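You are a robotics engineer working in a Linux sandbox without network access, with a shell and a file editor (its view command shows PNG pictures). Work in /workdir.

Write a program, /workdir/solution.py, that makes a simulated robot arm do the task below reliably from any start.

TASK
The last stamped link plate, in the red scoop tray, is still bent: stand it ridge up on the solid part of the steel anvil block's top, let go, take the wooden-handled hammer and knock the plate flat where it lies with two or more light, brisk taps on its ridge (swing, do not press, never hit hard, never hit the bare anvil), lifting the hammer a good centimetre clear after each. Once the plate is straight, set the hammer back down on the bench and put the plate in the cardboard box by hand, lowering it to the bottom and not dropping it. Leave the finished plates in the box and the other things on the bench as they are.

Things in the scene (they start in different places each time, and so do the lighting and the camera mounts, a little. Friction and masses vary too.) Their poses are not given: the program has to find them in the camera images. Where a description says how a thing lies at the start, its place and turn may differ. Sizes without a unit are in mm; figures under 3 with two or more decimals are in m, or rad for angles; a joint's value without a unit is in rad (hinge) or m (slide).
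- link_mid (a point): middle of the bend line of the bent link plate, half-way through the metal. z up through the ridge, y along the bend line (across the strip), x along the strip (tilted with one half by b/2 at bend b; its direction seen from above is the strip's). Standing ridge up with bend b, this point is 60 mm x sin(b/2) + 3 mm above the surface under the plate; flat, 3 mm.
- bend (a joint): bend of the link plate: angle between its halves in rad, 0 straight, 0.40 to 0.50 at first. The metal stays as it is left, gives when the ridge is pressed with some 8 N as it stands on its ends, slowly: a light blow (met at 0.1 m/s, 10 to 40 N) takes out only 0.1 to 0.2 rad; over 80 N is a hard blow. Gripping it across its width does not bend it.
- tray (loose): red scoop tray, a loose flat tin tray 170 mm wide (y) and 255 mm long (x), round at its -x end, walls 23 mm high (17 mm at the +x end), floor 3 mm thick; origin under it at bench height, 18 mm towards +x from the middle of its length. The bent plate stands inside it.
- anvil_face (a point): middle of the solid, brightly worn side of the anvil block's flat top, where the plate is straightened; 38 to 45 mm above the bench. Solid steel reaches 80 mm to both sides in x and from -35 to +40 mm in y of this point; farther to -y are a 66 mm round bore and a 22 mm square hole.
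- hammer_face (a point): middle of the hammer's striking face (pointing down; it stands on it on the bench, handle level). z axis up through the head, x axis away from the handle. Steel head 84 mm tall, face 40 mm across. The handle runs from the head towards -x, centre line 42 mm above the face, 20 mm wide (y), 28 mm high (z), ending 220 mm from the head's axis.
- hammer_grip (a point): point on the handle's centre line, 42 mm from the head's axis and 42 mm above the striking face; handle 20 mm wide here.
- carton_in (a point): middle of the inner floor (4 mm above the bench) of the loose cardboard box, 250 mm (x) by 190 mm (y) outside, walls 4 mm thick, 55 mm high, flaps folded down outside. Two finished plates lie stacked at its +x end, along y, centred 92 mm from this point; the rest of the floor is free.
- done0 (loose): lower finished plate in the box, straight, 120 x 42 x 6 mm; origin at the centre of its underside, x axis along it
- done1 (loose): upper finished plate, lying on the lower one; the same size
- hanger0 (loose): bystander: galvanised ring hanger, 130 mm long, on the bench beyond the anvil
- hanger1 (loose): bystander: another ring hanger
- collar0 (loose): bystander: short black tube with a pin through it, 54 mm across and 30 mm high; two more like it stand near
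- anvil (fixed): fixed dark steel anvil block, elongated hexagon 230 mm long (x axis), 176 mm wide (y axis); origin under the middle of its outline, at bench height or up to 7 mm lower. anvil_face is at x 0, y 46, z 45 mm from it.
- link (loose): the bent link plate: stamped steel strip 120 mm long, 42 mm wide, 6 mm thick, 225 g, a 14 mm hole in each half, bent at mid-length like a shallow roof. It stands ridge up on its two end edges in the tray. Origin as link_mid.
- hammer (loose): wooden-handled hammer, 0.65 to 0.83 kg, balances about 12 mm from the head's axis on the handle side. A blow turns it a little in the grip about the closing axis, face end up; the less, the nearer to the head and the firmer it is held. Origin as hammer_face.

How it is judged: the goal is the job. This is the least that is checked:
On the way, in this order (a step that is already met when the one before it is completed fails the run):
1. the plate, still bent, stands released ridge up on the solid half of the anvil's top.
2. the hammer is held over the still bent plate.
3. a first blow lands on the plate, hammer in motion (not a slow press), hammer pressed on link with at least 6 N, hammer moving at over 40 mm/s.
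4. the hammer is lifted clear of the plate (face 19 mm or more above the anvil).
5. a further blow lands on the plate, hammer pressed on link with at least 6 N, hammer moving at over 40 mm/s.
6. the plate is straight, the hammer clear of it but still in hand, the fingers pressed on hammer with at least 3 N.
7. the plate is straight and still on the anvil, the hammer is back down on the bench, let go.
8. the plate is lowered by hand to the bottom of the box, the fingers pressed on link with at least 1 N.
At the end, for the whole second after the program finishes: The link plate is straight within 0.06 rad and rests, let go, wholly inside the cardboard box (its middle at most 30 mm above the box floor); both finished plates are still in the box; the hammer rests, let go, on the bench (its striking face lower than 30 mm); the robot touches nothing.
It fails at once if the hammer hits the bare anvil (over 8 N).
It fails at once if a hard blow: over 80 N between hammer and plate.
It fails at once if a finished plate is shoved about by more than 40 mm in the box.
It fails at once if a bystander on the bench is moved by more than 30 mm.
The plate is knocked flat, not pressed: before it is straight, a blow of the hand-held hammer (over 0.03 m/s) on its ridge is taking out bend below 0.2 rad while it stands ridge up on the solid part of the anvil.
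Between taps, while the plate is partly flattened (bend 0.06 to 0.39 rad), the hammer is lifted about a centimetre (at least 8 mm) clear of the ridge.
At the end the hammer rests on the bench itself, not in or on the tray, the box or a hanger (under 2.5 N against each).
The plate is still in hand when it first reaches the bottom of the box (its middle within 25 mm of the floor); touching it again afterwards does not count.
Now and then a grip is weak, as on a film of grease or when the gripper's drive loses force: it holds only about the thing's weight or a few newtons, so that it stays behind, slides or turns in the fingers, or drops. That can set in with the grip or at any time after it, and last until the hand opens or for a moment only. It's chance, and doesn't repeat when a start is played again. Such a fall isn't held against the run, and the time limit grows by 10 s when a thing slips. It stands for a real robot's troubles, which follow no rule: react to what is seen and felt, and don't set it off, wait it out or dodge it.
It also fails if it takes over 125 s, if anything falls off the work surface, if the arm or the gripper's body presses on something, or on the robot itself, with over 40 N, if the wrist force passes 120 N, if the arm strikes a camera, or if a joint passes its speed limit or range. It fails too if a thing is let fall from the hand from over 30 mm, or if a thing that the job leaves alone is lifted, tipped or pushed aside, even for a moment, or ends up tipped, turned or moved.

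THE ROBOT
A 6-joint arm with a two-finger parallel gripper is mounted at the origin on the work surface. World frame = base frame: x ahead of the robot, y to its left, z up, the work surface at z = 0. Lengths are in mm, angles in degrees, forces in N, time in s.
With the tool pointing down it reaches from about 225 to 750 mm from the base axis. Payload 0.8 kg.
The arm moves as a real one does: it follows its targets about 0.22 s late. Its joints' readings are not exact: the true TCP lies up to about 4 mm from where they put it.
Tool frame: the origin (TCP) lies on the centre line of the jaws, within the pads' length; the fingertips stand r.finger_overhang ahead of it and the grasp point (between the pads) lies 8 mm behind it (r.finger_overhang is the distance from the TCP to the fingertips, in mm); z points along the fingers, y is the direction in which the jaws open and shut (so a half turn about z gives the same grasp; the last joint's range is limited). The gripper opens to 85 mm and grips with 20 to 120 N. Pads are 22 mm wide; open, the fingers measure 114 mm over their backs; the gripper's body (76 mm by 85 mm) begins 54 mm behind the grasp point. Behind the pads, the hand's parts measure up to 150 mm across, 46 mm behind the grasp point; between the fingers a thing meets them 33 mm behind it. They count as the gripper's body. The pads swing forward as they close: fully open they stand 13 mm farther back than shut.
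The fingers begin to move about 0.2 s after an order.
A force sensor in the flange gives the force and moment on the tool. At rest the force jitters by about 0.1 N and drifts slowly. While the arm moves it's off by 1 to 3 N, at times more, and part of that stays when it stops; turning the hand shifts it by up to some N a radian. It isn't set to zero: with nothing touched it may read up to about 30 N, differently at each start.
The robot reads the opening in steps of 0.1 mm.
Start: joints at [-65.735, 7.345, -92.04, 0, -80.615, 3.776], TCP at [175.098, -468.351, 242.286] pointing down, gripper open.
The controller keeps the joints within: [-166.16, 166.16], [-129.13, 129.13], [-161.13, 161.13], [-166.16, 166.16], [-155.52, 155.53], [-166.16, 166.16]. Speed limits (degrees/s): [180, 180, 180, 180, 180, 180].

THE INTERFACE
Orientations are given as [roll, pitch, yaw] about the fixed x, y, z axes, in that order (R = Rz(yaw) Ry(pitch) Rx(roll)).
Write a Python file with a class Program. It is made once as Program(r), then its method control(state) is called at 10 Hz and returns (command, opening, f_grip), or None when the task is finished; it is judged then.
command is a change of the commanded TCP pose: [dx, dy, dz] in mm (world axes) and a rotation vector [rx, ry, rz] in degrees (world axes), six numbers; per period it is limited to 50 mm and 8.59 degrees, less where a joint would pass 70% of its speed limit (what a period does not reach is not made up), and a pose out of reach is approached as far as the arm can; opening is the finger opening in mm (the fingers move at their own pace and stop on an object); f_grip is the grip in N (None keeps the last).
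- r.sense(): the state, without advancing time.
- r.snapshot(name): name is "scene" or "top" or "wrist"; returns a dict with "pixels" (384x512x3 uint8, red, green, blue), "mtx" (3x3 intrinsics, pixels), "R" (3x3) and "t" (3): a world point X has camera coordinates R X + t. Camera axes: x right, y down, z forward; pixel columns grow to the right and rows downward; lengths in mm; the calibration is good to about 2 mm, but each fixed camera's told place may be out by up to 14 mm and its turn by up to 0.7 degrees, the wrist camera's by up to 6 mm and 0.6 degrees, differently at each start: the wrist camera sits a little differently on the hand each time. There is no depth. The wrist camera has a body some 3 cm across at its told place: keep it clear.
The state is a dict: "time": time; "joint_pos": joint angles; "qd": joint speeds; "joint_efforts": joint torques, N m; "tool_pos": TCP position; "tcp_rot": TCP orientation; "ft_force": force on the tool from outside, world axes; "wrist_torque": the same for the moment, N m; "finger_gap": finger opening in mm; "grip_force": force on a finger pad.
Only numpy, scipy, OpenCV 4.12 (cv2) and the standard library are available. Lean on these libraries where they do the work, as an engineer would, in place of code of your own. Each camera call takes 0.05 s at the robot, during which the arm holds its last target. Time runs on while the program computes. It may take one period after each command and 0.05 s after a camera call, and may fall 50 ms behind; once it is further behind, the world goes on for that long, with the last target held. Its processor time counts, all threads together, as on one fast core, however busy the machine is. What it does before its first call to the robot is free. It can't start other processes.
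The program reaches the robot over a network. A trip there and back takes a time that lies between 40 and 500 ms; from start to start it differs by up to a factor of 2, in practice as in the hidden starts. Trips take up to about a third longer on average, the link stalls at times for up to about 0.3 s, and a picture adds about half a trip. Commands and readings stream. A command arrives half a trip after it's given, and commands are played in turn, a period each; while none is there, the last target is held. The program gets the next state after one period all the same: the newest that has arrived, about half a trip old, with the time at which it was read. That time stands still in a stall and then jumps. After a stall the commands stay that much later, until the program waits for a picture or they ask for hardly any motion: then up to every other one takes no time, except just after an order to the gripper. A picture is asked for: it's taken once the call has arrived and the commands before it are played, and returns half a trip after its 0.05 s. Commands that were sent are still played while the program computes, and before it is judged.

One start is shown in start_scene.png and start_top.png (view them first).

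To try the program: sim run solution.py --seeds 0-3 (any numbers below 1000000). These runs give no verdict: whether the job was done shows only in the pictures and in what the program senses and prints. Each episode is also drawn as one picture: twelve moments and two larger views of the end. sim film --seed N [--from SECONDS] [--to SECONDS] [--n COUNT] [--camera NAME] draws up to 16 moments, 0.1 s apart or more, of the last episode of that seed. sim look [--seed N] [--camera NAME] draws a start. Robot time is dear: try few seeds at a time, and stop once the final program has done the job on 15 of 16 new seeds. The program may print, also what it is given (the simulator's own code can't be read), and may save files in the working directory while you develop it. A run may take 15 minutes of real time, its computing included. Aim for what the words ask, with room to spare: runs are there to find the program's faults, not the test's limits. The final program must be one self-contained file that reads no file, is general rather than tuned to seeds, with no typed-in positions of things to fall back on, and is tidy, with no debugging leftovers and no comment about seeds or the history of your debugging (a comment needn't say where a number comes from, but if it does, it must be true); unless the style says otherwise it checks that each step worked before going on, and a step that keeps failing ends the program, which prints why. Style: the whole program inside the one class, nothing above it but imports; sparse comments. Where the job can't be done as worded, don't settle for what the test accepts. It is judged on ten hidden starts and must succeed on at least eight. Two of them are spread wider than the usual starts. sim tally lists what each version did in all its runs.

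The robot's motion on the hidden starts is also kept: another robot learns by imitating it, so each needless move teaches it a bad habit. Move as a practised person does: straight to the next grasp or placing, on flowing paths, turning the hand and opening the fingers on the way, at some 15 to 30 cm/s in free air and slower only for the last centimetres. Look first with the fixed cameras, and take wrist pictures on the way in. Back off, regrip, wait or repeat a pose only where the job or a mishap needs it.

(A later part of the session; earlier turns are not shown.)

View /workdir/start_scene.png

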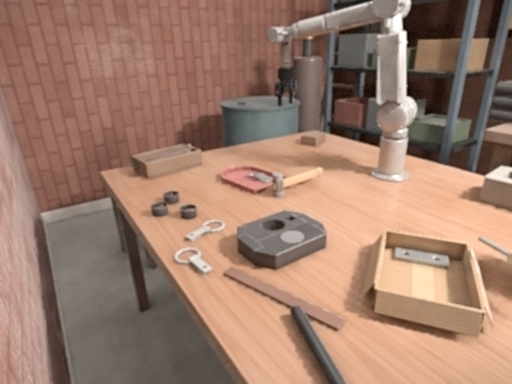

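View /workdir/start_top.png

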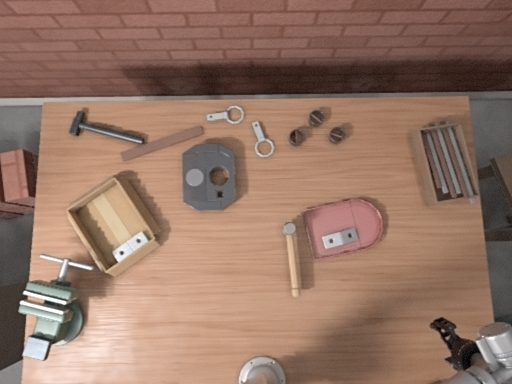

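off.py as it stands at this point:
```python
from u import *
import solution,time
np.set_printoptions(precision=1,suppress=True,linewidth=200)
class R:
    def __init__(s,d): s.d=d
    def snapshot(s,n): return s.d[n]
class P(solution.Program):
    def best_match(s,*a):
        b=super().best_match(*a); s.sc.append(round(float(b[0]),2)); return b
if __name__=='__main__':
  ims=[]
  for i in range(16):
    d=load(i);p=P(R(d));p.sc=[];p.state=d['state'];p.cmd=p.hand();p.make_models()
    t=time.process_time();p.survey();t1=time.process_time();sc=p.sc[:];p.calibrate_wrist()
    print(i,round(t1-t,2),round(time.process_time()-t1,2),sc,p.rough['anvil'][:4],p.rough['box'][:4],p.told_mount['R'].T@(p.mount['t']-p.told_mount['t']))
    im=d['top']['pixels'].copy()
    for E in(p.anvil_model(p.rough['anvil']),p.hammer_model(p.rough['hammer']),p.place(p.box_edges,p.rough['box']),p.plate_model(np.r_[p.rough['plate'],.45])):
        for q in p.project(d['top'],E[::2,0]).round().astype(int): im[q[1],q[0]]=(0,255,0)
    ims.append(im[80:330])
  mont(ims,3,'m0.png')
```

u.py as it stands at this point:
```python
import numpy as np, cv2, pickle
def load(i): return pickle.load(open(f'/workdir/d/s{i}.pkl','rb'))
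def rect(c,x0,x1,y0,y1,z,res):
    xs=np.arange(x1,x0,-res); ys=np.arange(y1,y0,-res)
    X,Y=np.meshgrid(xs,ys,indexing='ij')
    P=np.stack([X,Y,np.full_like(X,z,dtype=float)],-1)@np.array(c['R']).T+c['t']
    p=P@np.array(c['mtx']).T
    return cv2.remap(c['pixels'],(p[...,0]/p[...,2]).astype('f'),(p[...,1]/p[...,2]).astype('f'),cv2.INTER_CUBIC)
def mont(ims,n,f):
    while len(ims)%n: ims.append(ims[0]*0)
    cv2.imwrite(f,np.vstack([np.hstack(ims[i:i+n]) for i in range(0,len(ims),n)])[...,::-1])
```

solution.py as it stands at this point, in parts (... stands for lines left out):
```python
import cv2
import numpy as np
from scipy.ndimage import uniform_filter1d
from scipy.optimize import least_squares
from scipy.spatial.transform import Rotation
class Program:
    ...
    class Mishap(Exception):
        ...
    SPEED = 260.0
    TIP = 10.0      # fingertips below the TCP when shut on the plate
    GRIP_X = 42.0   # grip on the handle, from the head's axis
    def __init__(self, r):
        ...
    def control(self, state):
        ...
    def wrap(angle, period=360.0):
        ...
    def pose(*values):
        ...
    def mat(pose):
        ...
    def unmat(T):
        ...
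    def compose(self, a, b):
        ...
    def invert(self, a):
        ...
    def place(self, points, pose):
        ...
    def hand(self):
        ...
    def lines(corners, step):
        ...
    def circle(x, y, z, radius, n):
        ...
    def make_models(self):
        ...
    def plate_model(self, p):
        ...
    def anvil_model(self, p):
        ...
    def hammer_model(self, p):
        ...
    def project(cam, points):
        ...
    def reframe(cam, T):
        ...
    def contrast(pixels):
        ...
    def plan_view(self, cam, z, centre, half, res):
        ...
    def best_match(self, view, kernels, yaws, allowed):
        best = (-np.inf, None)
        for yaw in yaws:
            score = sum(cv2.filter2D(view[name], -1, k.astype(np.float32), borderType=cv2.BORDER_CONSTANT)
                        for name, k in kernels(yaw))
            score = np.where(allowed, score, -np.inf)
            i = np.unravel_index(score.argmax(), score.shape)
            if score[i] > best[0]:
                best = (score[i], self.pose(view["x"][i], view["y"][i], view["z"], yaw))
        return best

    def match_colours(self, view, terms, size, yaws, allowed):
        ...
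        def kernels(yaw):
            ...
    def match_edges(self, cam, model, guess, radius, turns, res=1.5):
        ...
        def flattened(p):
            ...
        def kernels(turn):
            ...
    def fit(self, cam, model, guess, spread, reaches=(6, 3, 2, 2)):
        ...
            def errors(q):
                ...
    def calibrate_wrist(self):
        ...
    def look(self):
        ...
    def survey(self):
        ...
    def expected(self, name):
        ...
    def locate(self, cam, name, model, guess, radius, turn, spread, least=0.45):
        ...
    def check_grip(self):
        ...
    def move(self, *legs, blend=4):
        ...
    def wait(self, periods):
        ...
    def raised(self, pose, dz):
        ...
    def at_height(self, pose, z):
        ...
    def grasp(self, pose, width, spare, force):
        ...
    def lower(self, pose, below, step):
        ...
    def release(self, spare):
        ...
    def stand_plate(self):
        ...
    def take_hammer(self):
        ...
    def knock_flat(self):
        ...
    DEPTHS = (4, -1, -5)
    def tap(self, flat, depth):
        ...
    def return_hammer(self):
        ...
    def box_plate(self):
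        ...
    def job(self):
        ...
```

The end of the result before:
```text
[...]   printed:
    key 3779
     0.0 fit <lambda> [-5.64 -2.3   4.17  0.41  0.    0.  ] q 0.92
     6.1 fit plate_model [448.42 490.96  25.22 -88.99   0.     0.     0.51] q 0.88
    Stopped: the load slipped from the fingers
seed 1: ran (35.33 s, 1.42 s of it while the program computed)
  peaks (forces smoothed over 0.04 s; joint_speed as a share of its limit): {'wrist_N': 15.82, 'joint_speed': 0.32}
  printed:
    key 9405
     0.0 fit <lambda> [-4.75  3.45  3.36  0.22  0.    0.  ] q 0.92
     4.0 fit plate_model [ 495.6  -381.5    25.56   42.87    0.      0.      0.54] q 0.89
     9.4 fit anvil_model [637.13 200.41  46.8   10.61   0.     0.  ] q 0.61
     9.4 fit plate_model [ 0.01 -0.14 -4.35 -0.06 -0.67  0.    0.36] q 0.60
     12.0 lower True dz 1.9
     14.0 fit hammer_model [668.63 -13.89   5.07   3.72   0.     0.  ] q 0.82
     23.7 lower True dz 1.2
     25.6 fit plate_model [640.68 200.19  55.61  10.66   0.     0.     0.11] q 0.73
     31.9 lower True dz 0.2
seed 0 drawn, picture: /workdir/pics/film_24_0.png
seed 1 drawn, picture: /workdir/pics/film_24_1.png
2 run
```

```bash
cd /workdir; sed -i 's/borderType=cv2.BORDER_CONSTANT/borderType=cv2.BORDER_REPLICATE/' solution.py; python3 off.py | cut -c1-110
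cat > show.py <<'E'
from u import *
import sys
np.set_printoptions(precision=1,suppress=True,linewidth=200)
def L(k): return pickle.load(open(f'/workdir/d/r_{k}.pkl','rb'))
def dr(cam,pts,s=1.5):
    im=cv2.resize((255*(cam['pixels']/255)**.8).astype('u1'),None,fx=s,fy=s,interpolation=cv2.INTER_CUBIC)
    for P in pts:
      for q in P: cv2.circle(im,tuple(((q+.5)*s-.5).round().astype(int)),1,(0,255,0),-1)
    return im
if __name__=='__main__':
    d=L(sys.argv[1])
    if len(sys.argv)>2:
        a,b=map(float,sys.argv[2:4])
        for st,c,o,n in d['log']:
            if a<=st['time']<=b: print('%.2f'%st['time'],n[-1] if n else '',c[:5],st['tool_pos'],st['ft_force'],(st['wrist_torque']*100).round().astype(int),'gap %.1f/%.0f f %.0f'%(st['finger_gap'],o,st['grip_force']))
    else:
        mont([dr(c,[f[5] for f in d['fits'] if np.array_equal(f[1]['pixels'],c['pixels'])],1.25) for t,c in d['cams']],3,'m0.png')
E
python3 show.py 9405; python3 show.py 9405 4 24 | cut -c1-150
```

View /workdir/m0.png

View /workdir/pics/film_24_1.png

```text
0 0.86 0.23 [1.83, 1.93, 1.8, 1.82, 0.65, 0.2] [500. 255.  42.   0.] [ 422.4 -286.5    0.   112. ] [-5.7 -2.3 
1 0.89 0.26 [1.93, 1.87, 1.81, 1.84, 0.19, 0.78] [625. 215.  42.  10.] [ 496.6  471.9    0.  -126. ] [-4.7  3.
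2 0.92 0.27 [1.85, 1.92, 1.77, 1.72, 0.16, 0.68] [480. 225.  42.   0.] [ 522.5 -441.6    0.  -164. ] [-6.9 -1.
3 0.9 0.26 [1.76, 1.91, 1.6, 1.71, 0.18, 0.77] [680. 120.  42.  10.] [ 461.9  354.1    0.  -138. ] [-1.9 -0.7 
4 0.87 0.26 [1.85, 1.88, 1.71, 1.72, 0.69, 0.21] [590. 130.  42.   0.] [ 595.9 -370.     0.   108. ] [-1.6 -0.
5 0.88 0.26 [1.55, 1.9, 1.74, 1.84, 0.82, 0.26] [650. 135.  42.   0.] [457.5 343.    0.   92. ] [ 1.7 -2.1 -0.
6 0.87 0.24 [1.76, 1.88, 1.77, 1.72, 0.18, 0.66] [615. 255.  42.  10.] [ 489.  -287.6    0.  -156. ] [-2.3 -2.
7 0.86 0.24 [1.82, 1.91, 1.57, 1.75, 0.65, 0.19] [565. 240.  42. -10.] [392.5 475.9   0.   12. ] [-2.7  1.1  3
8 0.88 0.25 [1.85, 1.87, 1.82, 1.72, 0.65, 0.19] [460. 250.  42. -10.] [ 526.6 -382.5    0.    70. ] [-3.9  1.
9 0.88 0.25 [1.95, 1.95, 1.82, 1.78, 0.65, 0.24] [670.  80.  42.  10.] [471.5 345.3   0.   60. ] [-2.4 -3.   3
10 0.89 0.26 [1.9, 1.92, 1.76, 1.83, 0.66, 0.18] [615. 120.  42.   0.] [ 569.1 -402.5    0.   100. ] [-6.1  3.
11 0.9 0.23 [1.94, 1.9, 1.8, 1.66, 0.66, 0.33] [510.  45.  42.   0.] [ 592.6 -374.     0.    62. ] [-7.3 -2.3 
12 0.87 0.22 [1.91, 1.93, 1.73, 1.54, 0.65, 0.23] [565. 115.  42. -10.] [499.1 421.6   0.  132. ] [-0.2 -0.1  
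13 0.87 0.23 [1.94, 1.87, 1.62, 1.85, 0.73, 0.2] [570. 130.  42.  10.] [527.5 313.4   0.   14. ] [-2.5 -3.6  4
14 0.86 0.22 [1.78, 1.89, 1.58, 1.65, 0.17, 0.77] [550. 205.  42.   0.] [ 509.   402.1    0.  -170. ] [-4.9 -2
15 0.85 0.21 [1.89, 1.87, 1.79, 1.78, 0.18, 0.63] [645.  50.  42.  10.] [ 447.8 -439.     0.   -28. ] [-1.4  4
4.67 move [ 488.2 -370.   106.3   42.3    0. ] [ 482.9 -365.4  125.9] [ 0.5  0.2 -2.7] [-1  3  0] gap 85.0/56 f 0
4.77 move [ 491.4 -375.    87.7   42.5    0. ] [ 483.9 -365.3  125.7] [ 0.4  0.7 -2.5] [-1  3  1] gap 85.0/56 f 0
4.88 move [ 493.9 -378.9   70.    42.7    0. ] [ 484.4 -365.3  125.5] [ 0.6  0.4 -2.1] [-1  3  0] gap 85.0/56 f 0
4.97 move [ 495.3 -381.    53.9   42.8    0. ] [ 484.6 -365.2  125.3] [ 0.3  0.1 -2.1] [-1  3  0] gap 85.0/56 f 0
5.05 move [ 495.6 -381.5   40.8   42.9   -0. ] [ 485.  -365.5  124.4] [ 0.   0.4 -1.9] [-1  4  0] gap 85.0/56 f 0
5.17 move [ 495.6 -381.5   30.9   42.9   -0. ] [ 486.7 -366.6  118.8] [ 0.3  0.4 -1.7] [0 3 0] gap 76.1/56 f 0
5.25 move [ 495.6 -381.5   25.6   42.9   -0. ] [ 488.1 -368.2  112. ] [ 0.3  1.1 -2.7] [0 4 1] gap 65.8/56 f 0
5.35 move [ 495.6 -381.5   23.6   42.9   -0. ] [ 490.3 -371.7   98.6] [ 0.4 -0.6 -2. ] [-1  3  0] gap 56.1/56 f 0
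5.45 wait [ 495.6 -381.5   23.6   42.9   -0. ] [ 492.3 -375.4   82.5] [ 0.8  0.2 -2.6] [-2  3  0] gap 56.0/56 f 0
5.55 grasp [ 495.6 -381.5   23.6   42.9   -0. ] [ 493.8 -378.4   66.5] [ 1.1  0.2 -2.3] [-2  3  1] gap 56.0/0 f 0
5.67 grasp [ 495.6 -381.5   23.6   42.9   -0. ] [ 495.5 -380.8   49.7] [ 1.   0.8 -2.5] [-2  2  1] gap 56.0/0 f 0
5.76 grasp [ 495.6 -381.5   23.6   42.9   -0. ] [ 495.7 -381.2   40.4] [ 0.5  0.5 -2.8] [-1  3 -1] gap 56.0/0 f 0
5.86 grasp [ 495.6 -381.5   23.6   42.9   -0. ] [ 495.6 -381.3   32.3] [ 0.6  0.1 -2.6] [-2  2  0] gap 56.0/0 f 0
5.96 grasp [ 495.6 -381.5   23.6   42.9   -0. ] [ 495.6 -381.4   27.8] [ 0.1  0.5 -2.7] [-1  4  1] gap 56.0/0 f 0
6.07 grasp [ 495.6 -381.5   23.6   42.9   -0. ] [ 495.8 -381.5   25.6] [ 0.8  0.3 -2.2] [-1  2  0] gap 56.0/0 f 0
6.15 grasp [ 495.6 -381.5   23.6   42.9   -0. ] [ 495.8 -381.6   24.9] [ 0.5  0.5 -2.5] [-1  3  0] gap 53.6/0 f 0
6.25 move [ 495.6 -381.5   27.9   42.9   -0. ] [ 495.9 -381.7   24.7] [-1.3  1.8  3.9] [15 28  1] gap 40.2/0 f 64
6.36 move [ 495.6 -381.5   36.4   42.9   -0. ] [ 496.  -381.8   24.7] [0.2 1.9 4.2] [21  3  0] gap 40.2/0 f 62
6.45 move [ 495.6 -381.5   49.3   42.9   -0. ] [ 496.  -381.8   24.7] [0.1 1.8 4.2] [21  3  0] gap 40.2/0 f 62
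6.57 move [ 495.6 -381.5   66.4   42.9   -0. ] [ 496.  -381.8   24.7] [0.2 1.9 4.2] [22  3  0] gap 40.2/0 f 62
6.66 move [ 495.6 -381.3   87.7   42.9   -0. ] [ 496.  -381.8   24.7] [0.  1.8 4.2] [21  4  0] gap 40.2/0 f 62
6.78 move [ 496.9 -376.2  104.7   42.6   -0. ] [ 496.  -381.8   24.7] [0.2 1.8 4. ] [20  2  1] gap 40.2/0 f 62
6.87 move [ 499.4 -366.2  117.4   42.    -0. ] [ 495.7 -381.6   25. ] [ 0.7  0.8 -5.4] [-2  3  1] gap 40.0/0 f 62
6.95 move [ 503.2 -351.3  125.9   41.1   -0. ] [ 494.4 -380.8   27.3] [ 0.1  0.8 -5.4] [0 5 0] gap 40.0/0 f 62
7.07 move [ 508.1 -331.4  130.    40.    -0. ] [ 494.3 -380.7   37.3] [ 0.6 -0.2 -5.6] [-2  4 -1] gap 40.0/0 f 62
7.12 move [ 514.3 -306.9  130.    38.5   -0. ] [ 494.8 -381.1   45. ] [ 0.2  0.9 -4.9] [-2  4 -1] gap 40.0/0 f 62
7.26 move [ 520.5 -282.3  130.    37.1   -0. ] [ 495.5 -381.6   67. ] [ 0.7 -0.1 -5.5] [-2  3  0] gap 40.0/0 f 62
7.36 move [ 526.6 -257.7  130.    35.7   -0. ] [ 495.9 -380.5   85. ] [-0.7 -0.5 -4.4] [-7  5  0] gap 40.0/0 f 62
7.45 move [ 532.8 -233.1  130.    34.3   -0. ] [ 497.2 -375.8   99.7] [ 0.6 -0.1 -3.9] [-7  5  0] gap 40.0/0 f 62
7.55 move [ 539.  -208.5  130.    32.8   -0. ] [ 500.3 -366.4  113. ] [ 0.1 -1.3 -4.5] [-8  4  0] gap 40.0/0 f 62
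7.67 move [ 545.1 -184.   130.    31.4   -0. ] [ 505.  -349.3  123.4] [ 0.3 -1.7 -4.5] [-7  5 -1] gap 40.0/0 f 62
7.75 move [ 551.3 -159.4  130.    30.    -0. ] [ 509.1 -333.5  127.4] [ 0.3 -1.5 -3.6] [-4  4 -1] gap 40.0/0 f 62
7.88 move [ 557.4 -134.8  130.    28.5   -0. ] [ 515.3 -306.7  129.9] [ 0.7  0.2 -5. ] [-2  5  0] gap 40.0/0 f 62
7.96 move [ 563.6 -110.2  130.    27.1   -0. ] [ 520.  -288.1  130.6] [ 1.5  0.4 -4.3] [-3  3 -1] gap 40.0/0 f 62
8.07 move [569.8 -85.6 130.   25.7  -0. ] [ 526.4 -262.8  131. ] [-0.2  1.2 -4.8] [-2  3 -1] gap 40.0/0 f 62
8.16 move [575.9 -61.  130.   24.3  -0. ] [ 532.  -240.7  131.1] [ 2.  -0.6 -5.2] [-2  4 -1] gap 40.0/0 f 62
8.25 move [582.1 -36.5 130.   22.8  -0. ] [ 537.6 -218.4  131.2] [-0.  -0.1 -4.9] [-1  3  0] gap 40.0/0 f 62
8.34 move [588.2 -11.9 130.   21.4  -0. ] [ 543.2 -196.   131.2] [ 0.9 -1.1 -5.2] [-2  4 -1] gap 40.0/0 f 62
8.43 move [594.4  12.7 130.   20.   -0. ] [ 548.9 -173.5  131.2] [ 1.5 -0.1 -5. ] [-1  3 -1] gap 40.0/0 f 62
8.53 move [600.6  37.3 130.   18.6  -0. ] [ 554.5 -151.   131.2] [ 0.9 -0.3 -5.4] [-1  3 -1] gap 40.0/0 f 62
8.68 move [606.7  61.9 130.   17.1  -0. ] [ 563.3 -114.1  131.2] [ 0.8 -0.8 -5.8] [-1  5 -1] gap 40.0/0 f 62
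8.77 move [612.9  86.4 130.   15.7  -0. ] [569.1 -91.6 131.3] [ 2.1 -0.5 -4.9] [-1  2 -1] gap 40.0/0 f 62
8.85 move [619.1 111.  130.   14.3  -0. ] [574.2 -71.2 131.4] [ 1.7 -1.2 -4.6] [-1  3 -1] gap 40.0/0 f 62
8.89 move [625.2 135.6 130.   12.9  -0. ] [576.8 -61.  131.4] [ 0.9 -1.3 -5.5] [-1  3 -1] gap 40.0/0 f 62
9.05 move [630.1 155.3 130.   11.7  -0. ] [586.5 -22.1 131.4] [ 2.5 -0.8 -5.1] [-1  2 -1] gap 40.0/0 f 62
9.14 move [633.8 170.  130.   10.9  -0. ] [592.1   0.4 131.5] [ 1.4 -0.5 -4.3] [-1  3 -2] gap 40.0/0 f 62
9.26 move [636.3 179.9 130.   10.3  -0. ] [599.3  29.  131.5] [ 1.8 -0.5 -4.6] [ 0  3 -2] gap 40.0/0 f 62
9.35 move [637.5 184.8 130.   10.    0. ] [604.9  51.5 131.5] [ 1.3 -1.6 -4.7] [-1  3 -1] gap 40.0/0 f 62
9.45 move [637.5 187.  124.3  10.1   0.1] [611.1  76.1 131.6] [ 1.3 -0.5 -5. ] [ 0  3 -2] gap 40.0/0 f 62
10.33 move [637.4 191.6 112.8  10.3   0.3] [637.4 183.7 130.3] [ 2.2 -1.6 -5. ] [ 0  2 -2] gap 40.0/0 f 62
10.43 move [637.2 196.8  97.1  10.5   0.5] [637.5 184.  130.2] [ 2.2 -1.5 -4.4] [ 0  3 -2] gap 40.0/0 f 62
10.54 move [637.2 199.8  83.8  10.6   0.6] [637.5 184.3 130.2] [ 2.1 -1.5 -4.8] [ 0  2 -2] gap 40.0/0 f 62
10.64 move [637.1 200.6  75.2  10.7   0.7] [637.5 184.4 130.1] [ 2.3 -1.6 -4.8] [ 0  2 -2] gap 40.0/0 f 62
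10.71 move [637.1 200.6  69.7  10.7   0.7] [637.5 184.6 130.1] [ 2.3 -1.5 -4.7] [-1  2 -2] gap 40.0/0 f 62
10.82 move [637.1 200.6  67.5  10.7   0.7] [637.3 185.1 128.9] [ 1.9 -1.2 -4.3] [-2  4 -1] gap 40.0/0 f 62
10.95 move [637.1 200.6  66.4  10.7   0.7] [638.4 188.4 121.9] [ 2.3 -1.  -3.3] [-2  1 -2] gap 40.0/0 f 62
11.04 lower [637.1 200.6  66.1  10.7   0.7] [638.1 192.1 111.8] [ 1.5 -1.6 -3.9] [ 0  1 -2] gap 40.0/0 f 62
11.15 lower [637.1 200.6  65.8  10.7   0.7] [637.4 196.1  97.3] [ 2.5 -1.3 -5. ] [ 1  0 -2] gap 40.0/0 f 62
11.25 lower [637.1 200.6  65.5  10.7   0.7] [636.9 198.6  85.8] [ 2.4 -0.8 -4.8] [ 2  2 -1] gap 40.0/0 f 62
11.35 lower [637.1 200.6  65.2  10.7   0.7] [636.9 199.7  77.5] [ 2.5 -0.5 -5.2] [ 1  1 -2] gap 40.0/0 f 62
11.43 lower [637.1 200.6  64.9  10.7   0.7] [637.  200.1  73. ] [ 1.7 -1.5 -5.2] [ 1  1 -2] gap 40.0/0 f 62
11.53 lower [637.1 200.6  64.6  10.7   0.7] [637.1 200.2  70. ] [ 2.3 -1.5 -4.9] [ 0  1 -1] gap 40.0/0 f 62
11.62 lower [637.1 200.6  64.3  10.7   0.7] [637.2 200.4  68.2] [ 2.  -1.3 -4.9] [ 1  2 -1] gap 40.0/0 f 62
11.75 lower [637.1 200.6  64.   10.7   0.7] [637.4 200.5  67.2] [ 1.9 -1.2 -3.5] [-1 -1 -2] gap 40.0/0 f 62
11.84 lower [637.1 200.6  63.7  10.7   0.7] [637.5 200.6  66.9] [ 1.5 -1.8 -2.5] [-1 -3 -2] gap 40.0/0 f 62
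11.94 lower [637.1 200.6  66.5  10.7   0.7] [637.6 200.6  66.8] [ 1.2 -1.9 -0. ] [-5  7 -3] gap 40.0/0 f 62
12.04 wait [637.1 200.6  66.5  10.7   0.7] [637.8 200.7  66.7] [ 1.1 -2.1  2.5] [-10  15  -3] gap 40.2/56 f 62
12.07 wait [637.1 200.6  66.5  10.7   0.7] [637.8 200.7  66.7] [ 0.8 -2.3  3.2] [-10  18  -3] gap 40.2/56 f 62
12.24 wait [637.1 200.6  66.5  10.7   0.7] [638.  200.8  66.7] [ 0.3 -2.1  5.5] [-12  26  -2] gap 40.2/56 f 63
12.33 wait [637.1 200.6  66.5  10.7   0.7] [638.1 200.8  66.7] [ 0.2 -2.4  6.4] [-14  29  -3] gap 40.2/56 f 63
12.44 move [637.1 200.6  70.7  10.7   0.7] [638.1 200.8  66.7] [ 0.2 -2.3  6.9] [-14  29  -2] gap 40.2/56 f 63
12.55 move [637.1 200.6  79.2  10.7   0.7] [638.1 200.8  66.7] [ 0.1 -2.2  6.8] [-14  28  -3] gap 40.2/56 f 63
12.63 move [637.1 200.6  91.9  10.7   0.7] [638.1 200.8  66.7] [ 1.2 -1.7  6.5] [-6  6 -3] gap 40.2/56 f 63
12.74 move [636.9 196.7 105.6  10.6   0.7] [637.5 200.6  66. ] [ 1.7 -1.4 -1.8] [ 0  2 -2] gap 53.3/56 f 0
12.83 move [636.4 187.9 119.3  10.3   0.6] [637.2 200.5  66. ] [ 1.9 -1.3 -2.3] [-1  2 -2] gap 56.1/56 f 0
12.92 move [635.6 174.1 128.8   9.9   0.6] [637.1 200.5  66. ] [ 2.  -1.2 -2.2] [ 0  2 -2] gap 56.1/56 f 0
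12.98 move [634.6 155.3 134.    9.3   0.5] [636.7 200.4  66. ] [ 2.4 -1.5 -2.5] [ 0  1 -2] gap 56.1/56 f 0
13.11 move [633.2 131.5 135.    8.6   0.5] [636.  200.1  68.9] [ 2.  -0.7 -3.1] [ 0  3 -2] gap 56.1/56 f 0
13.22 move [631.8 106.6 135.    7.8   0.4] [636.5 200.3  78.4] [ 2.9 -1.1 -3.2] [ 1  3 -1] gap 56.1/56 f 0
13.29 move [630.4  81.6 135.    7.    0.3] [636.7 200.3  85.8] [ 2.4 -0.5 -3.2] [ 1  2 -1] gap 56.1/56 f 0
13.39 move [629.   56.6 135.    6.3   0.2] [636.7 198.3  98.3] [ 1.8  0.  -3.3] [ 3  2 -1] gap 56.1/56 f 0
13.53 move [627.6  31.6 135.    5.5   0.2] [636.8 187.7 116. ] [ 1.9 -0.4 -3. ] [ 3  3 -1] gap 56.1/56 f 0
13.64 move [626.5  11.7 135.    4.9   0.1] [636.6 173.  126.3] [ 2.5 -0.4 -2.9] [ 3  2 -1] gap 56.1/56 f 0
13.74 move [625.6  -3.3 135.    4.5   0. ] [635.3 154.4 131.1] [ 2.9 -1.  -1.9] [3 2 0] gap 56.1/56 f 0
13.84 move [625.1 -13.3 135.    4.2   0. ] [633.5 132.1 133.3] [ 2.3 -0.8 -3.5] [ 1  3 -1] gap 56.1/56 f 0
13.92 move [624.8 -18.3 135.    4.   -0. ] [632.6 114.4 134.2] [ 2.  -0.8 -2.5] [1 3 0] gap 56.1/56 f 0
14.03 move [625.  -18.1 127.9   4.   -0. ] [631.2  88.  134.8] [ 1.8 -1.4 -3.2] [ 1  3 -1] gap 56.1/38 f 0
14.72 move [625.5 -17.7 113.6   3.9  -0. ] [624.9 -15.7 135. ] [ 2.3 -1.4 -2.4] [ 0  3 -1] gap 56.1/38 f 0
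14.84 move [626.2 -17.1  92.9   3.8  -0. ] [624.8 -16.9 135. ] [ 2.4 -1.  -2.4] [ 0  3 -1] gap 56.1/38 f 0
14.96 move [626.6 -16.7  74.2   3.7  -0. ] [624.8 -17.4 135. ] [ 2.1 -1.  -2.7] [ 0  3 -1] gap 56.1/38 f 0
15.04 move [626.7 -16.6  58.8   3.7   0. ] [624.8 -17.7 135. ] [ 2.2 -1.2 -2.5] [ 0  3 -1] gap 56.1/38 f 0
15.15 move [626.7 -16.6  47.5   3.7   0. ] [625.1 -17.9 134.3] [ 1.8 -1.8 -2.1] [ 0  3 -1] gap 56.1/38 f 0
15.24 move [626.7 -16.6  41.3   3.7   0. ] [625.7 -17.9 129.7] [ 2.4 -1.3 -2.3] [ 1  4 -1] gap 49.1/38 f 0
15.35 move [626.7 -16.6  39.1   3.7   0. ] [626.1 -17.9 116.8] [ 2.9 -2.  -1.8] [ 0  2 -2] gap 38.1/38 f 0
15.46 wait [626.7 -16.6  39.1   3.7   0. ] [626.1 -17.9  99.6] [ 2.  -1.9 -2.1] [ 0  2 -2] gap 38.1/38 f 0
15.53 grasp [626.7 -16.6  39.1   3.7   0. ] [626.3 -17.9  87.2] [ 2.  -1.1 -2.4] [ 0  2 -1] gap 38.1/0 f 0
15.64 grasp [626.7 -16.6  39.1   3.7   0. ] [626.4 -17.5  70.2] [ 1.7 -1.8 -3. ] [ 0  3 -2] gap 38.1/0 f 0
15.72 grasp [626.7 -16.6  39.1   3.7   0. ] [626.4 -17.2  60.2] [ 2.1 -1.2 -3.2] [ 0  2 -1] gap 38.1/0 f 0
15.78 grasp [626.7 -16.6  39.1   3.7   0. ] [626.4 -17.1  53.9] [ 2.3 -1.5 -3.8] [ 0  3 -2] gap 38.1/0 f 0
15.91 grasp [626.7 -16.6  39.1   3.7   0. ] [626.5 -16.8  44.8] [ 2.  -1.1 -2.9] [ 0  3 -1] gap 38.1/0 f 0
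15.97 grasp [626.7 -16.6  39.1   3.7   0. ] [626.6 -16.7  42.5] [ 2.  -1.8 -2.4] [ 0  3 -3] gap 38.1/0 f 0
16.13 grasp [626.7 -16.6  39.1   3.7   0. ] [626.9 -16.6  40.4] [ 1.9 -1.9 -2.4] [-1  2 -2] gap 34.4/0 f 0
16.24 grasp [626.7 -16.6  39.1   3.7   0. ] [626.9 -16.7  40. ] [-4.2 -1.5  5.2] [-2 77 -5] gap 19.0/0 f 65
16.34 move [626.7 -16.6  44.    3.7   0. ] [627.  -16.7  40.2] [ 0.3 -1.6  5. ] [-1 22 -2] gap 18.3/0 f 117
16.45 move [626.7 -16.6  53.9   3.7   0. ] [627.  -16.7  40.2] [ 0.3 -1.5  5.1] [ 0 22 -3] gap 18.3/0 f 117
16.56 move [626.7 -16.6  68.8   3.7   0. ] [627.  -16.7  40.2] [-0.  -1.5  5.1] [ 1 27 -2] gap 18.3/0 f 117
16.65 move [626.7 -16.6  88.6   3.7   0. ] [627.  -16.7  40.2] [ 0.1 -1.4  5.3] [ 1 27 -3] gap 18.3/0 f 117
16.76 move [626.3 -14.  106.2   3.7   0. ] [627.  -16.7  40.2] [-0.1 -1.6  5.2] [ 1 27 -2] gap 18.3/0 f 117
16.82 move [625.   -4.9 118.8   3.7   0. ] [627.  -16.7  40.2] [ 0.3 -1.6  4. ] [ 0 19 -2] gap 18.3/0 f 117
16.91 move [622.7  10.5 126.3   3.7   0. ] [626.8 -16.7  40.3] [ 3.4 -1.6 -8.5] [-2 -6 -2] gap 18.2/0 f 117
17.03 move [619.5  32.2 128.7   3.7   0. ] [623.6 -16.7  44.5] [  2.2  -1.6 -11.3] [-2 32 -1] gap 18.2/0 f 117
17.13 move [615.8  57.7 128.1   3.7   0. ] [624.3 -16.7  56.1] [  1.8  -0.9 -11. ] [-1 23 -1] gap 18.2/0 f 117
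17.20 move [612.1  83.1 127.5   3.7   0. ] [625.5 -16.6  67.2] [  2.1  -1.3 -11.4] [-3 21 -2] gap 18.2/0 f 117
17.34 move [608.3 108.6 126.9   3.7   0. ] [626.8 -14.6  92.4] [  2.4  -3.  -11.4] [-8 20 -3] gap 18.2/0 f 117
17.45 move [604.6 134.  126.3   3.7   0. ] [626.1  -8.2 108.1] [ 2.4 -2.3 -8.9] [-11  21  -3] gap 18.2/0 f 117
17.52 move [600.8 159.5 125.7   3.7   0. ] [625.1  -1.1 115.3] [ 2.9 -2.7 -9.5] [-14  21  -4] gap 18.2/0 f 117
17.62 move [598.  178.6 125.2   3.7   0. ] [623.1  14.5 122.7] [ 1.8 -2.4 -9.7] [-12  21  -3] gap 18.2/0 f 117
17.76 move [596.2 191.3 124.9   3.7   0. ] [619.4  42.  127.1] [ 2.1 -1.6 -9.3] [ 0 23 -1] gap 18.2/0 f 117
17.84 move [595.2 197.7 124.8   3.7   0. ] [616.7  57.4 127.3] [ 2.7 -2.1 -9.7] [-8 23 -3] gap 18.2/0 f 117
17.92 tap [595.2 197.7 112.8   3.7   0. ] [614.2  73.2 127.3] [  2.9  -2.  -10.1] [-7 22 -3] gap 18.2/0 f 117
18.70 tap [595.2 197.7 101.8   3.7   0. ] [595.4 195.7 124.8] [ 2.6 -1.7 -9.8] [ 0 23 -2] gap 18.2/0 f 117
18.80 tap [595.2 197.7  90.8   3.7   0. ] [595.4 196.4 124.8] [  2.6  -2.1 -10.1] [-1 22 -3] gap 18.2/0 f 117
18.83 tap [595.2 197.7 102.8   3.7   0. ] [595.3 196.5 124.8] [ 2.2 -1.9 -9.9] [-1 22 -2] gap 18.2/0 f 117
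18.92 tap [595.2 197.7 114.8   3.7   0. ] [595.3 196.9 124.8] [ 2.4 -2.3 -9.9] [-1 23 -3] gap 18.2/0 f 117
19.07 tap [595.2 197.7 122.8   3.7   0. ] [595.3 197.2 124.4] [ 2.  -2.7 -9.4] [-3 27 -3] gap 18.2/0 f 117
19.20 tap [595.2 197.7 124.8   3.7   0. ] [596.3 197.9 117.8] [ 2.4 -1.7 -8.7] [ 1 17 -2] gap 18.2/0 f 117
19.26 tap [595.2 197.7 107.8   3.7   0. ] [595.9 197.8 112.2] [ 2.9 -2.1 -9.6] [-1 22 -2] gap 18.2/0 f 117
19.38 tap [595.2 197.7  96.8   3.7   0. ] [596.2 197.8 102.5] [ 0.9 -2.   1.5] [-6 20 -2] gap 18.2/0 f 119
19.48 tap [595.2 197.7  85.8   3.7   0. ] [596.5 197.9 101.9] [ 3.1 -1.7 -3.7] [  1 -20  -2] gap 18.2/0 f 118
19.56 tap [595.2 197.7  97.8   3.7   0. ] [594.5 197.2 103.2] [  2.4  -1.8 -11. ] [-3 25 -3] gap 18.2/0 f 117
19.68 tap [595.2 197.7 109.8   3.7   0. ] [593.7 197.1 111.8] [  1.   -2.3 -10. ] [-2 23 -2] gap 18.2/0 f 117
19.80 tap [595.2 197.7 117.8   3.7   0. ] [595.4 197.7 119.7] [ 2.7 -2.1 -8.4] [-1 21 -2] gap 18.2/0 f 117
19.86 tap [595.2 197.7 119.8   3.7   0. ] [595.7 197.9 119.5] [ 2. -2. -9.] [-3 26 -2] gap 18.2/0 f 117
19.95 tap [595.2 197.7 103.8   3.7   0. ] [596.3 198.1 113.6] [ 2.5 -1.4 -8.8] [ 0 17 -1] gap 18.2/0 f 117
20.10 tap [595.2 197.7  92.8   3.7   0. ] [595.9 197.9  99.3] [-0.7 -2.3  3.1] [-18  16  -4] gap 18.2/0 f 119
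20.19 tap [595.2 197.7  81.8   3.7   0. ] [596.4 198.1  98. ] [ 2.1 -1.7 -2.3] [-10  -9  -4] gap 18.2/0 f 118
20.29 tap [595.2 197.7  93.8   3.7   0. ] [594.4 197.4  99.2] [  2.3  -1.3 -11.2] [-4 25 -4] gap 18.2/0 f 117
20.38 tap [595.2 197.7 105.8   3.7   0. ] [593.  197.  104.6] [  2.6  -1.9 -10.3] [-2 29 -1] gap 18.2/0 f 117
20.48 tap [595.2 197.7 113.8   3.7   0. ] [594.6 197.6 112. ] [ 2.6 -1.9 -9.2] [-1 19 -2] gap 18.2/0 f 117
20.52 tap [595.2 197.7 115.8   3.7   0. ] [595.3 197.9 113.7] [ 2.5 -1.3 -7.9] [ 1 14 -2] gap 18.2/0 f 117
20.67 move [595.7 194.3 118.    3.7   0. ] [596.2 198.3 107.4] [ 2.3 -1.6 -8.6] [ 0 17 -1] gap 18.2/0 f 117
20.80 move [597.1 184.7 120.3   3.7   0. ] [595.9 198.   95.3] [-0.9 -2.2  3.4] [-1 28 -4] gap 18.2/0 f 119
20.89 move [599.5 168.7 122.5   3.7   0. ] [596.4 198.1  94. ] [ 2.2 -1.9 -3. ] [ -3 -11  -3] gap 18.2/0 f 118
20.99 move [602.7 146.5 124.8   3.7   0. ] [594.4 197.3  95.1] [  7.5  -0.7 -11.9] [-5 89 -2] gap 18.2/0 f 120
21.09 move [606.4 121.4 124.8   3.7   0. ] [593.1 196.9 101.3] [  2.   -2.1 -10.6] [-3 28 -2] gap 18.2/0 f 121
21.16 move [610.1  96.3 124.8   3.7   0. ] [594.4 197.4 106.8] [  3.   -1.2 -10.1] [ 1 19 -1] gap 18.2/0 f 121
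21.29 move [613.8  71.2 124.8   3.7   0. ] [595.2 196.9 114. ] [ 2.4 -0.3 -9.9] [ 8 23 -1] gap 18.2/0 f 121
21.39 move [617.5  46.1 124.8   3.7   0. ] [595.9 192.4 117. ] [  1.5  -0.4 -10.2] [10 27  0] gap 18.2/0 f 121
21.46 move [621.2  21.  124.8   3.7   0. ] [597.3 186.6 119.2] [ 1.7  0.2 -9.4] [11 22  1] gap 18.2/0 f 121
21.59 move [624.    2.2 124.8   3.7   0. ] [600.4 166.8 122.5] [ 1.8 -0.8 -9.9] [ 8 25 -1] gap 18.2/0 f 121
21.69 move [625.8 -10.3 124.8   3.7   0. ] [603.5 146.2 123.9] [ 2.2 -0.5 -9.2] [ 4 23 -1] gap 18.2/0 f 121
21.78 move [626.7 -16.6 124.8   3.7   0. ] [606.7 125.  124.6] [ 2.3 -0.9 -9.9] [ 1 23  0] gap 18.2/0 f 121
21.89 move [626.7 -16.6 118.7   3.7   0. ] [610.5  98.7 124.9] [ 1.  -2.2 -9.6] [ 0 23 -1] gap 18.2/0 f 121
21.94 move [626.7 -16.6 106.4   3.7   0. ] [612.4  86.4 124.9] [  3.   -1.1 -10.4] [ 1 18 -1] gap 18.2/0 f 121
22.10 move [626.7 -16.6  88.    3.7   0. ] [617.4  47.1 125.2] [ 2.3 -1.  -9.7] [-5 22 -2] gap 18.2/0 f 121
22.20 move [626.7 -16.6  71.5   3.7   0. ] [620.6  24.5 125.3] [ 2.6 -2.4 -9.8] [-10  21  -3] gap 18.2/0 f 121
22.29 move [626.7 -16.6  57.9   3.7   0. ] [622.9   7.7 125.3] [ 2.5 -2.  -9.7] [-13  21  -2] gap 18.2/0 f 121
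22.33 move [626.7 -16.6  49.3   3.7   0. ] [623.8   1.7 125.3] [ 2.4 -2.  -9.4] [-13  22  -2] gap 18.2/0 f 121
22.42 move [626.7 -16.6  43.8   3.7   0. ] [625.1  -7.2 124.8] [ 2.4 -2.6 -9.7] [-14  18  -2] gap 18.2/0 f 121
22.58 move [626.7 -16.6  41.6   3.7   0. ] [627.3 -14.  117.6] [ 3.1 -1.1 -7.8] [-5 16 -2] gap 18.2/0 f 121
22.70 move [626.7 -16.6  40.6   3.7   0. ] [627.4 -15.  103.6] [ 2.2 -2.5 -9. ] [-2 21 -2] gap 18.2/0 f 121
22.77 lower [626.7 -16.6  39.8   3.7   0. ] [627.  -15.4  92.3] [ 2.8 -1.5 -8.6] [-1 22 -1] gap 18.2/0 f 121
22.90 lower [626.7 -16.6  39.    3.7   0. ] [626.6 -15.8  73.6] [ 2.8 -1.6 -9.7] [-2 22 -2] gap 18.2/0 f 121
22.99 lower [626.7 -16.6  38.2   3.7   0. ] [626.4 -16.1  62.3] [ 2.6 -1.4 -9.7] [-1 23 -1] gap 18.2/0 f 121
23.07 lower [626.7 -16.6  37.4   3.7   0. ] [626.5 -16.3  54.5] [  2.2  -0.9 -10.1] [-1 23 -2] gap 18.2/0 f 121
23.16 lower [626.7 -16.6  36.6   3.7   0. ] [626.5 -16.4  49. ] [  2.4  -1.9 -10.2] [-1 23 -1] gap 18.2/0 f 121
23.27 lower [626.7 -16.6  35.8   3.7   0. ] [626.7 -16.6  44.5] [ 2.1 -1.5 -9.6] [-2 22 -2] gap 18.2/0 f 121
23.39 lower [626.7 -16.6  35.    3.7   0. ] [626.9 -16.6  42.2] [ 2.2 -1.7 -9.7] [-2 22 -2] gap 18.2/0 f 121
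23.49 lower [626.7 -16.6  34.2   3.7   0. ] [626.9 -16.6  40.8] [ 2.3 -1.7 -9.6] [-1 22 -1] gap 18.2/0 f 121
23.58 lower [626.7 -16.6  40.    3.7   0. ] [627.1 -16.6  40.3] [ 0.6 -1.1 -3.4] [-5 33 -1] gap 18.2/0 f 122
23.69 wait [626.7 -16.6  40.    3.7   0. ] [627.5 -16.6  40.2] [ 0.2 -1.2  1.2] [ 0 45 -1] gap 18.2/36 f 122
23.80 wait [626.7 -16.6  40.    3.7   0. ] [627.8 -16.7  40.1] [-1.2 -1.2  7.1] [ 8 58  0] gap 18.2/36 f 123
23.88 wait [626.7 -16.6  40.    3.7   0. ] [628.1 -16.7  40.1] [-1.6 -1.2  8.8] [ 7 62 -1] gap 18.2/36 f 123
23.96 wait [626.7 -16.6  40.    3.7   0. ] [628.5 -16.8  40. ] [-1.9 -1.1 10.6] [ 8 67  0] gap 18.2/36 f 124
```

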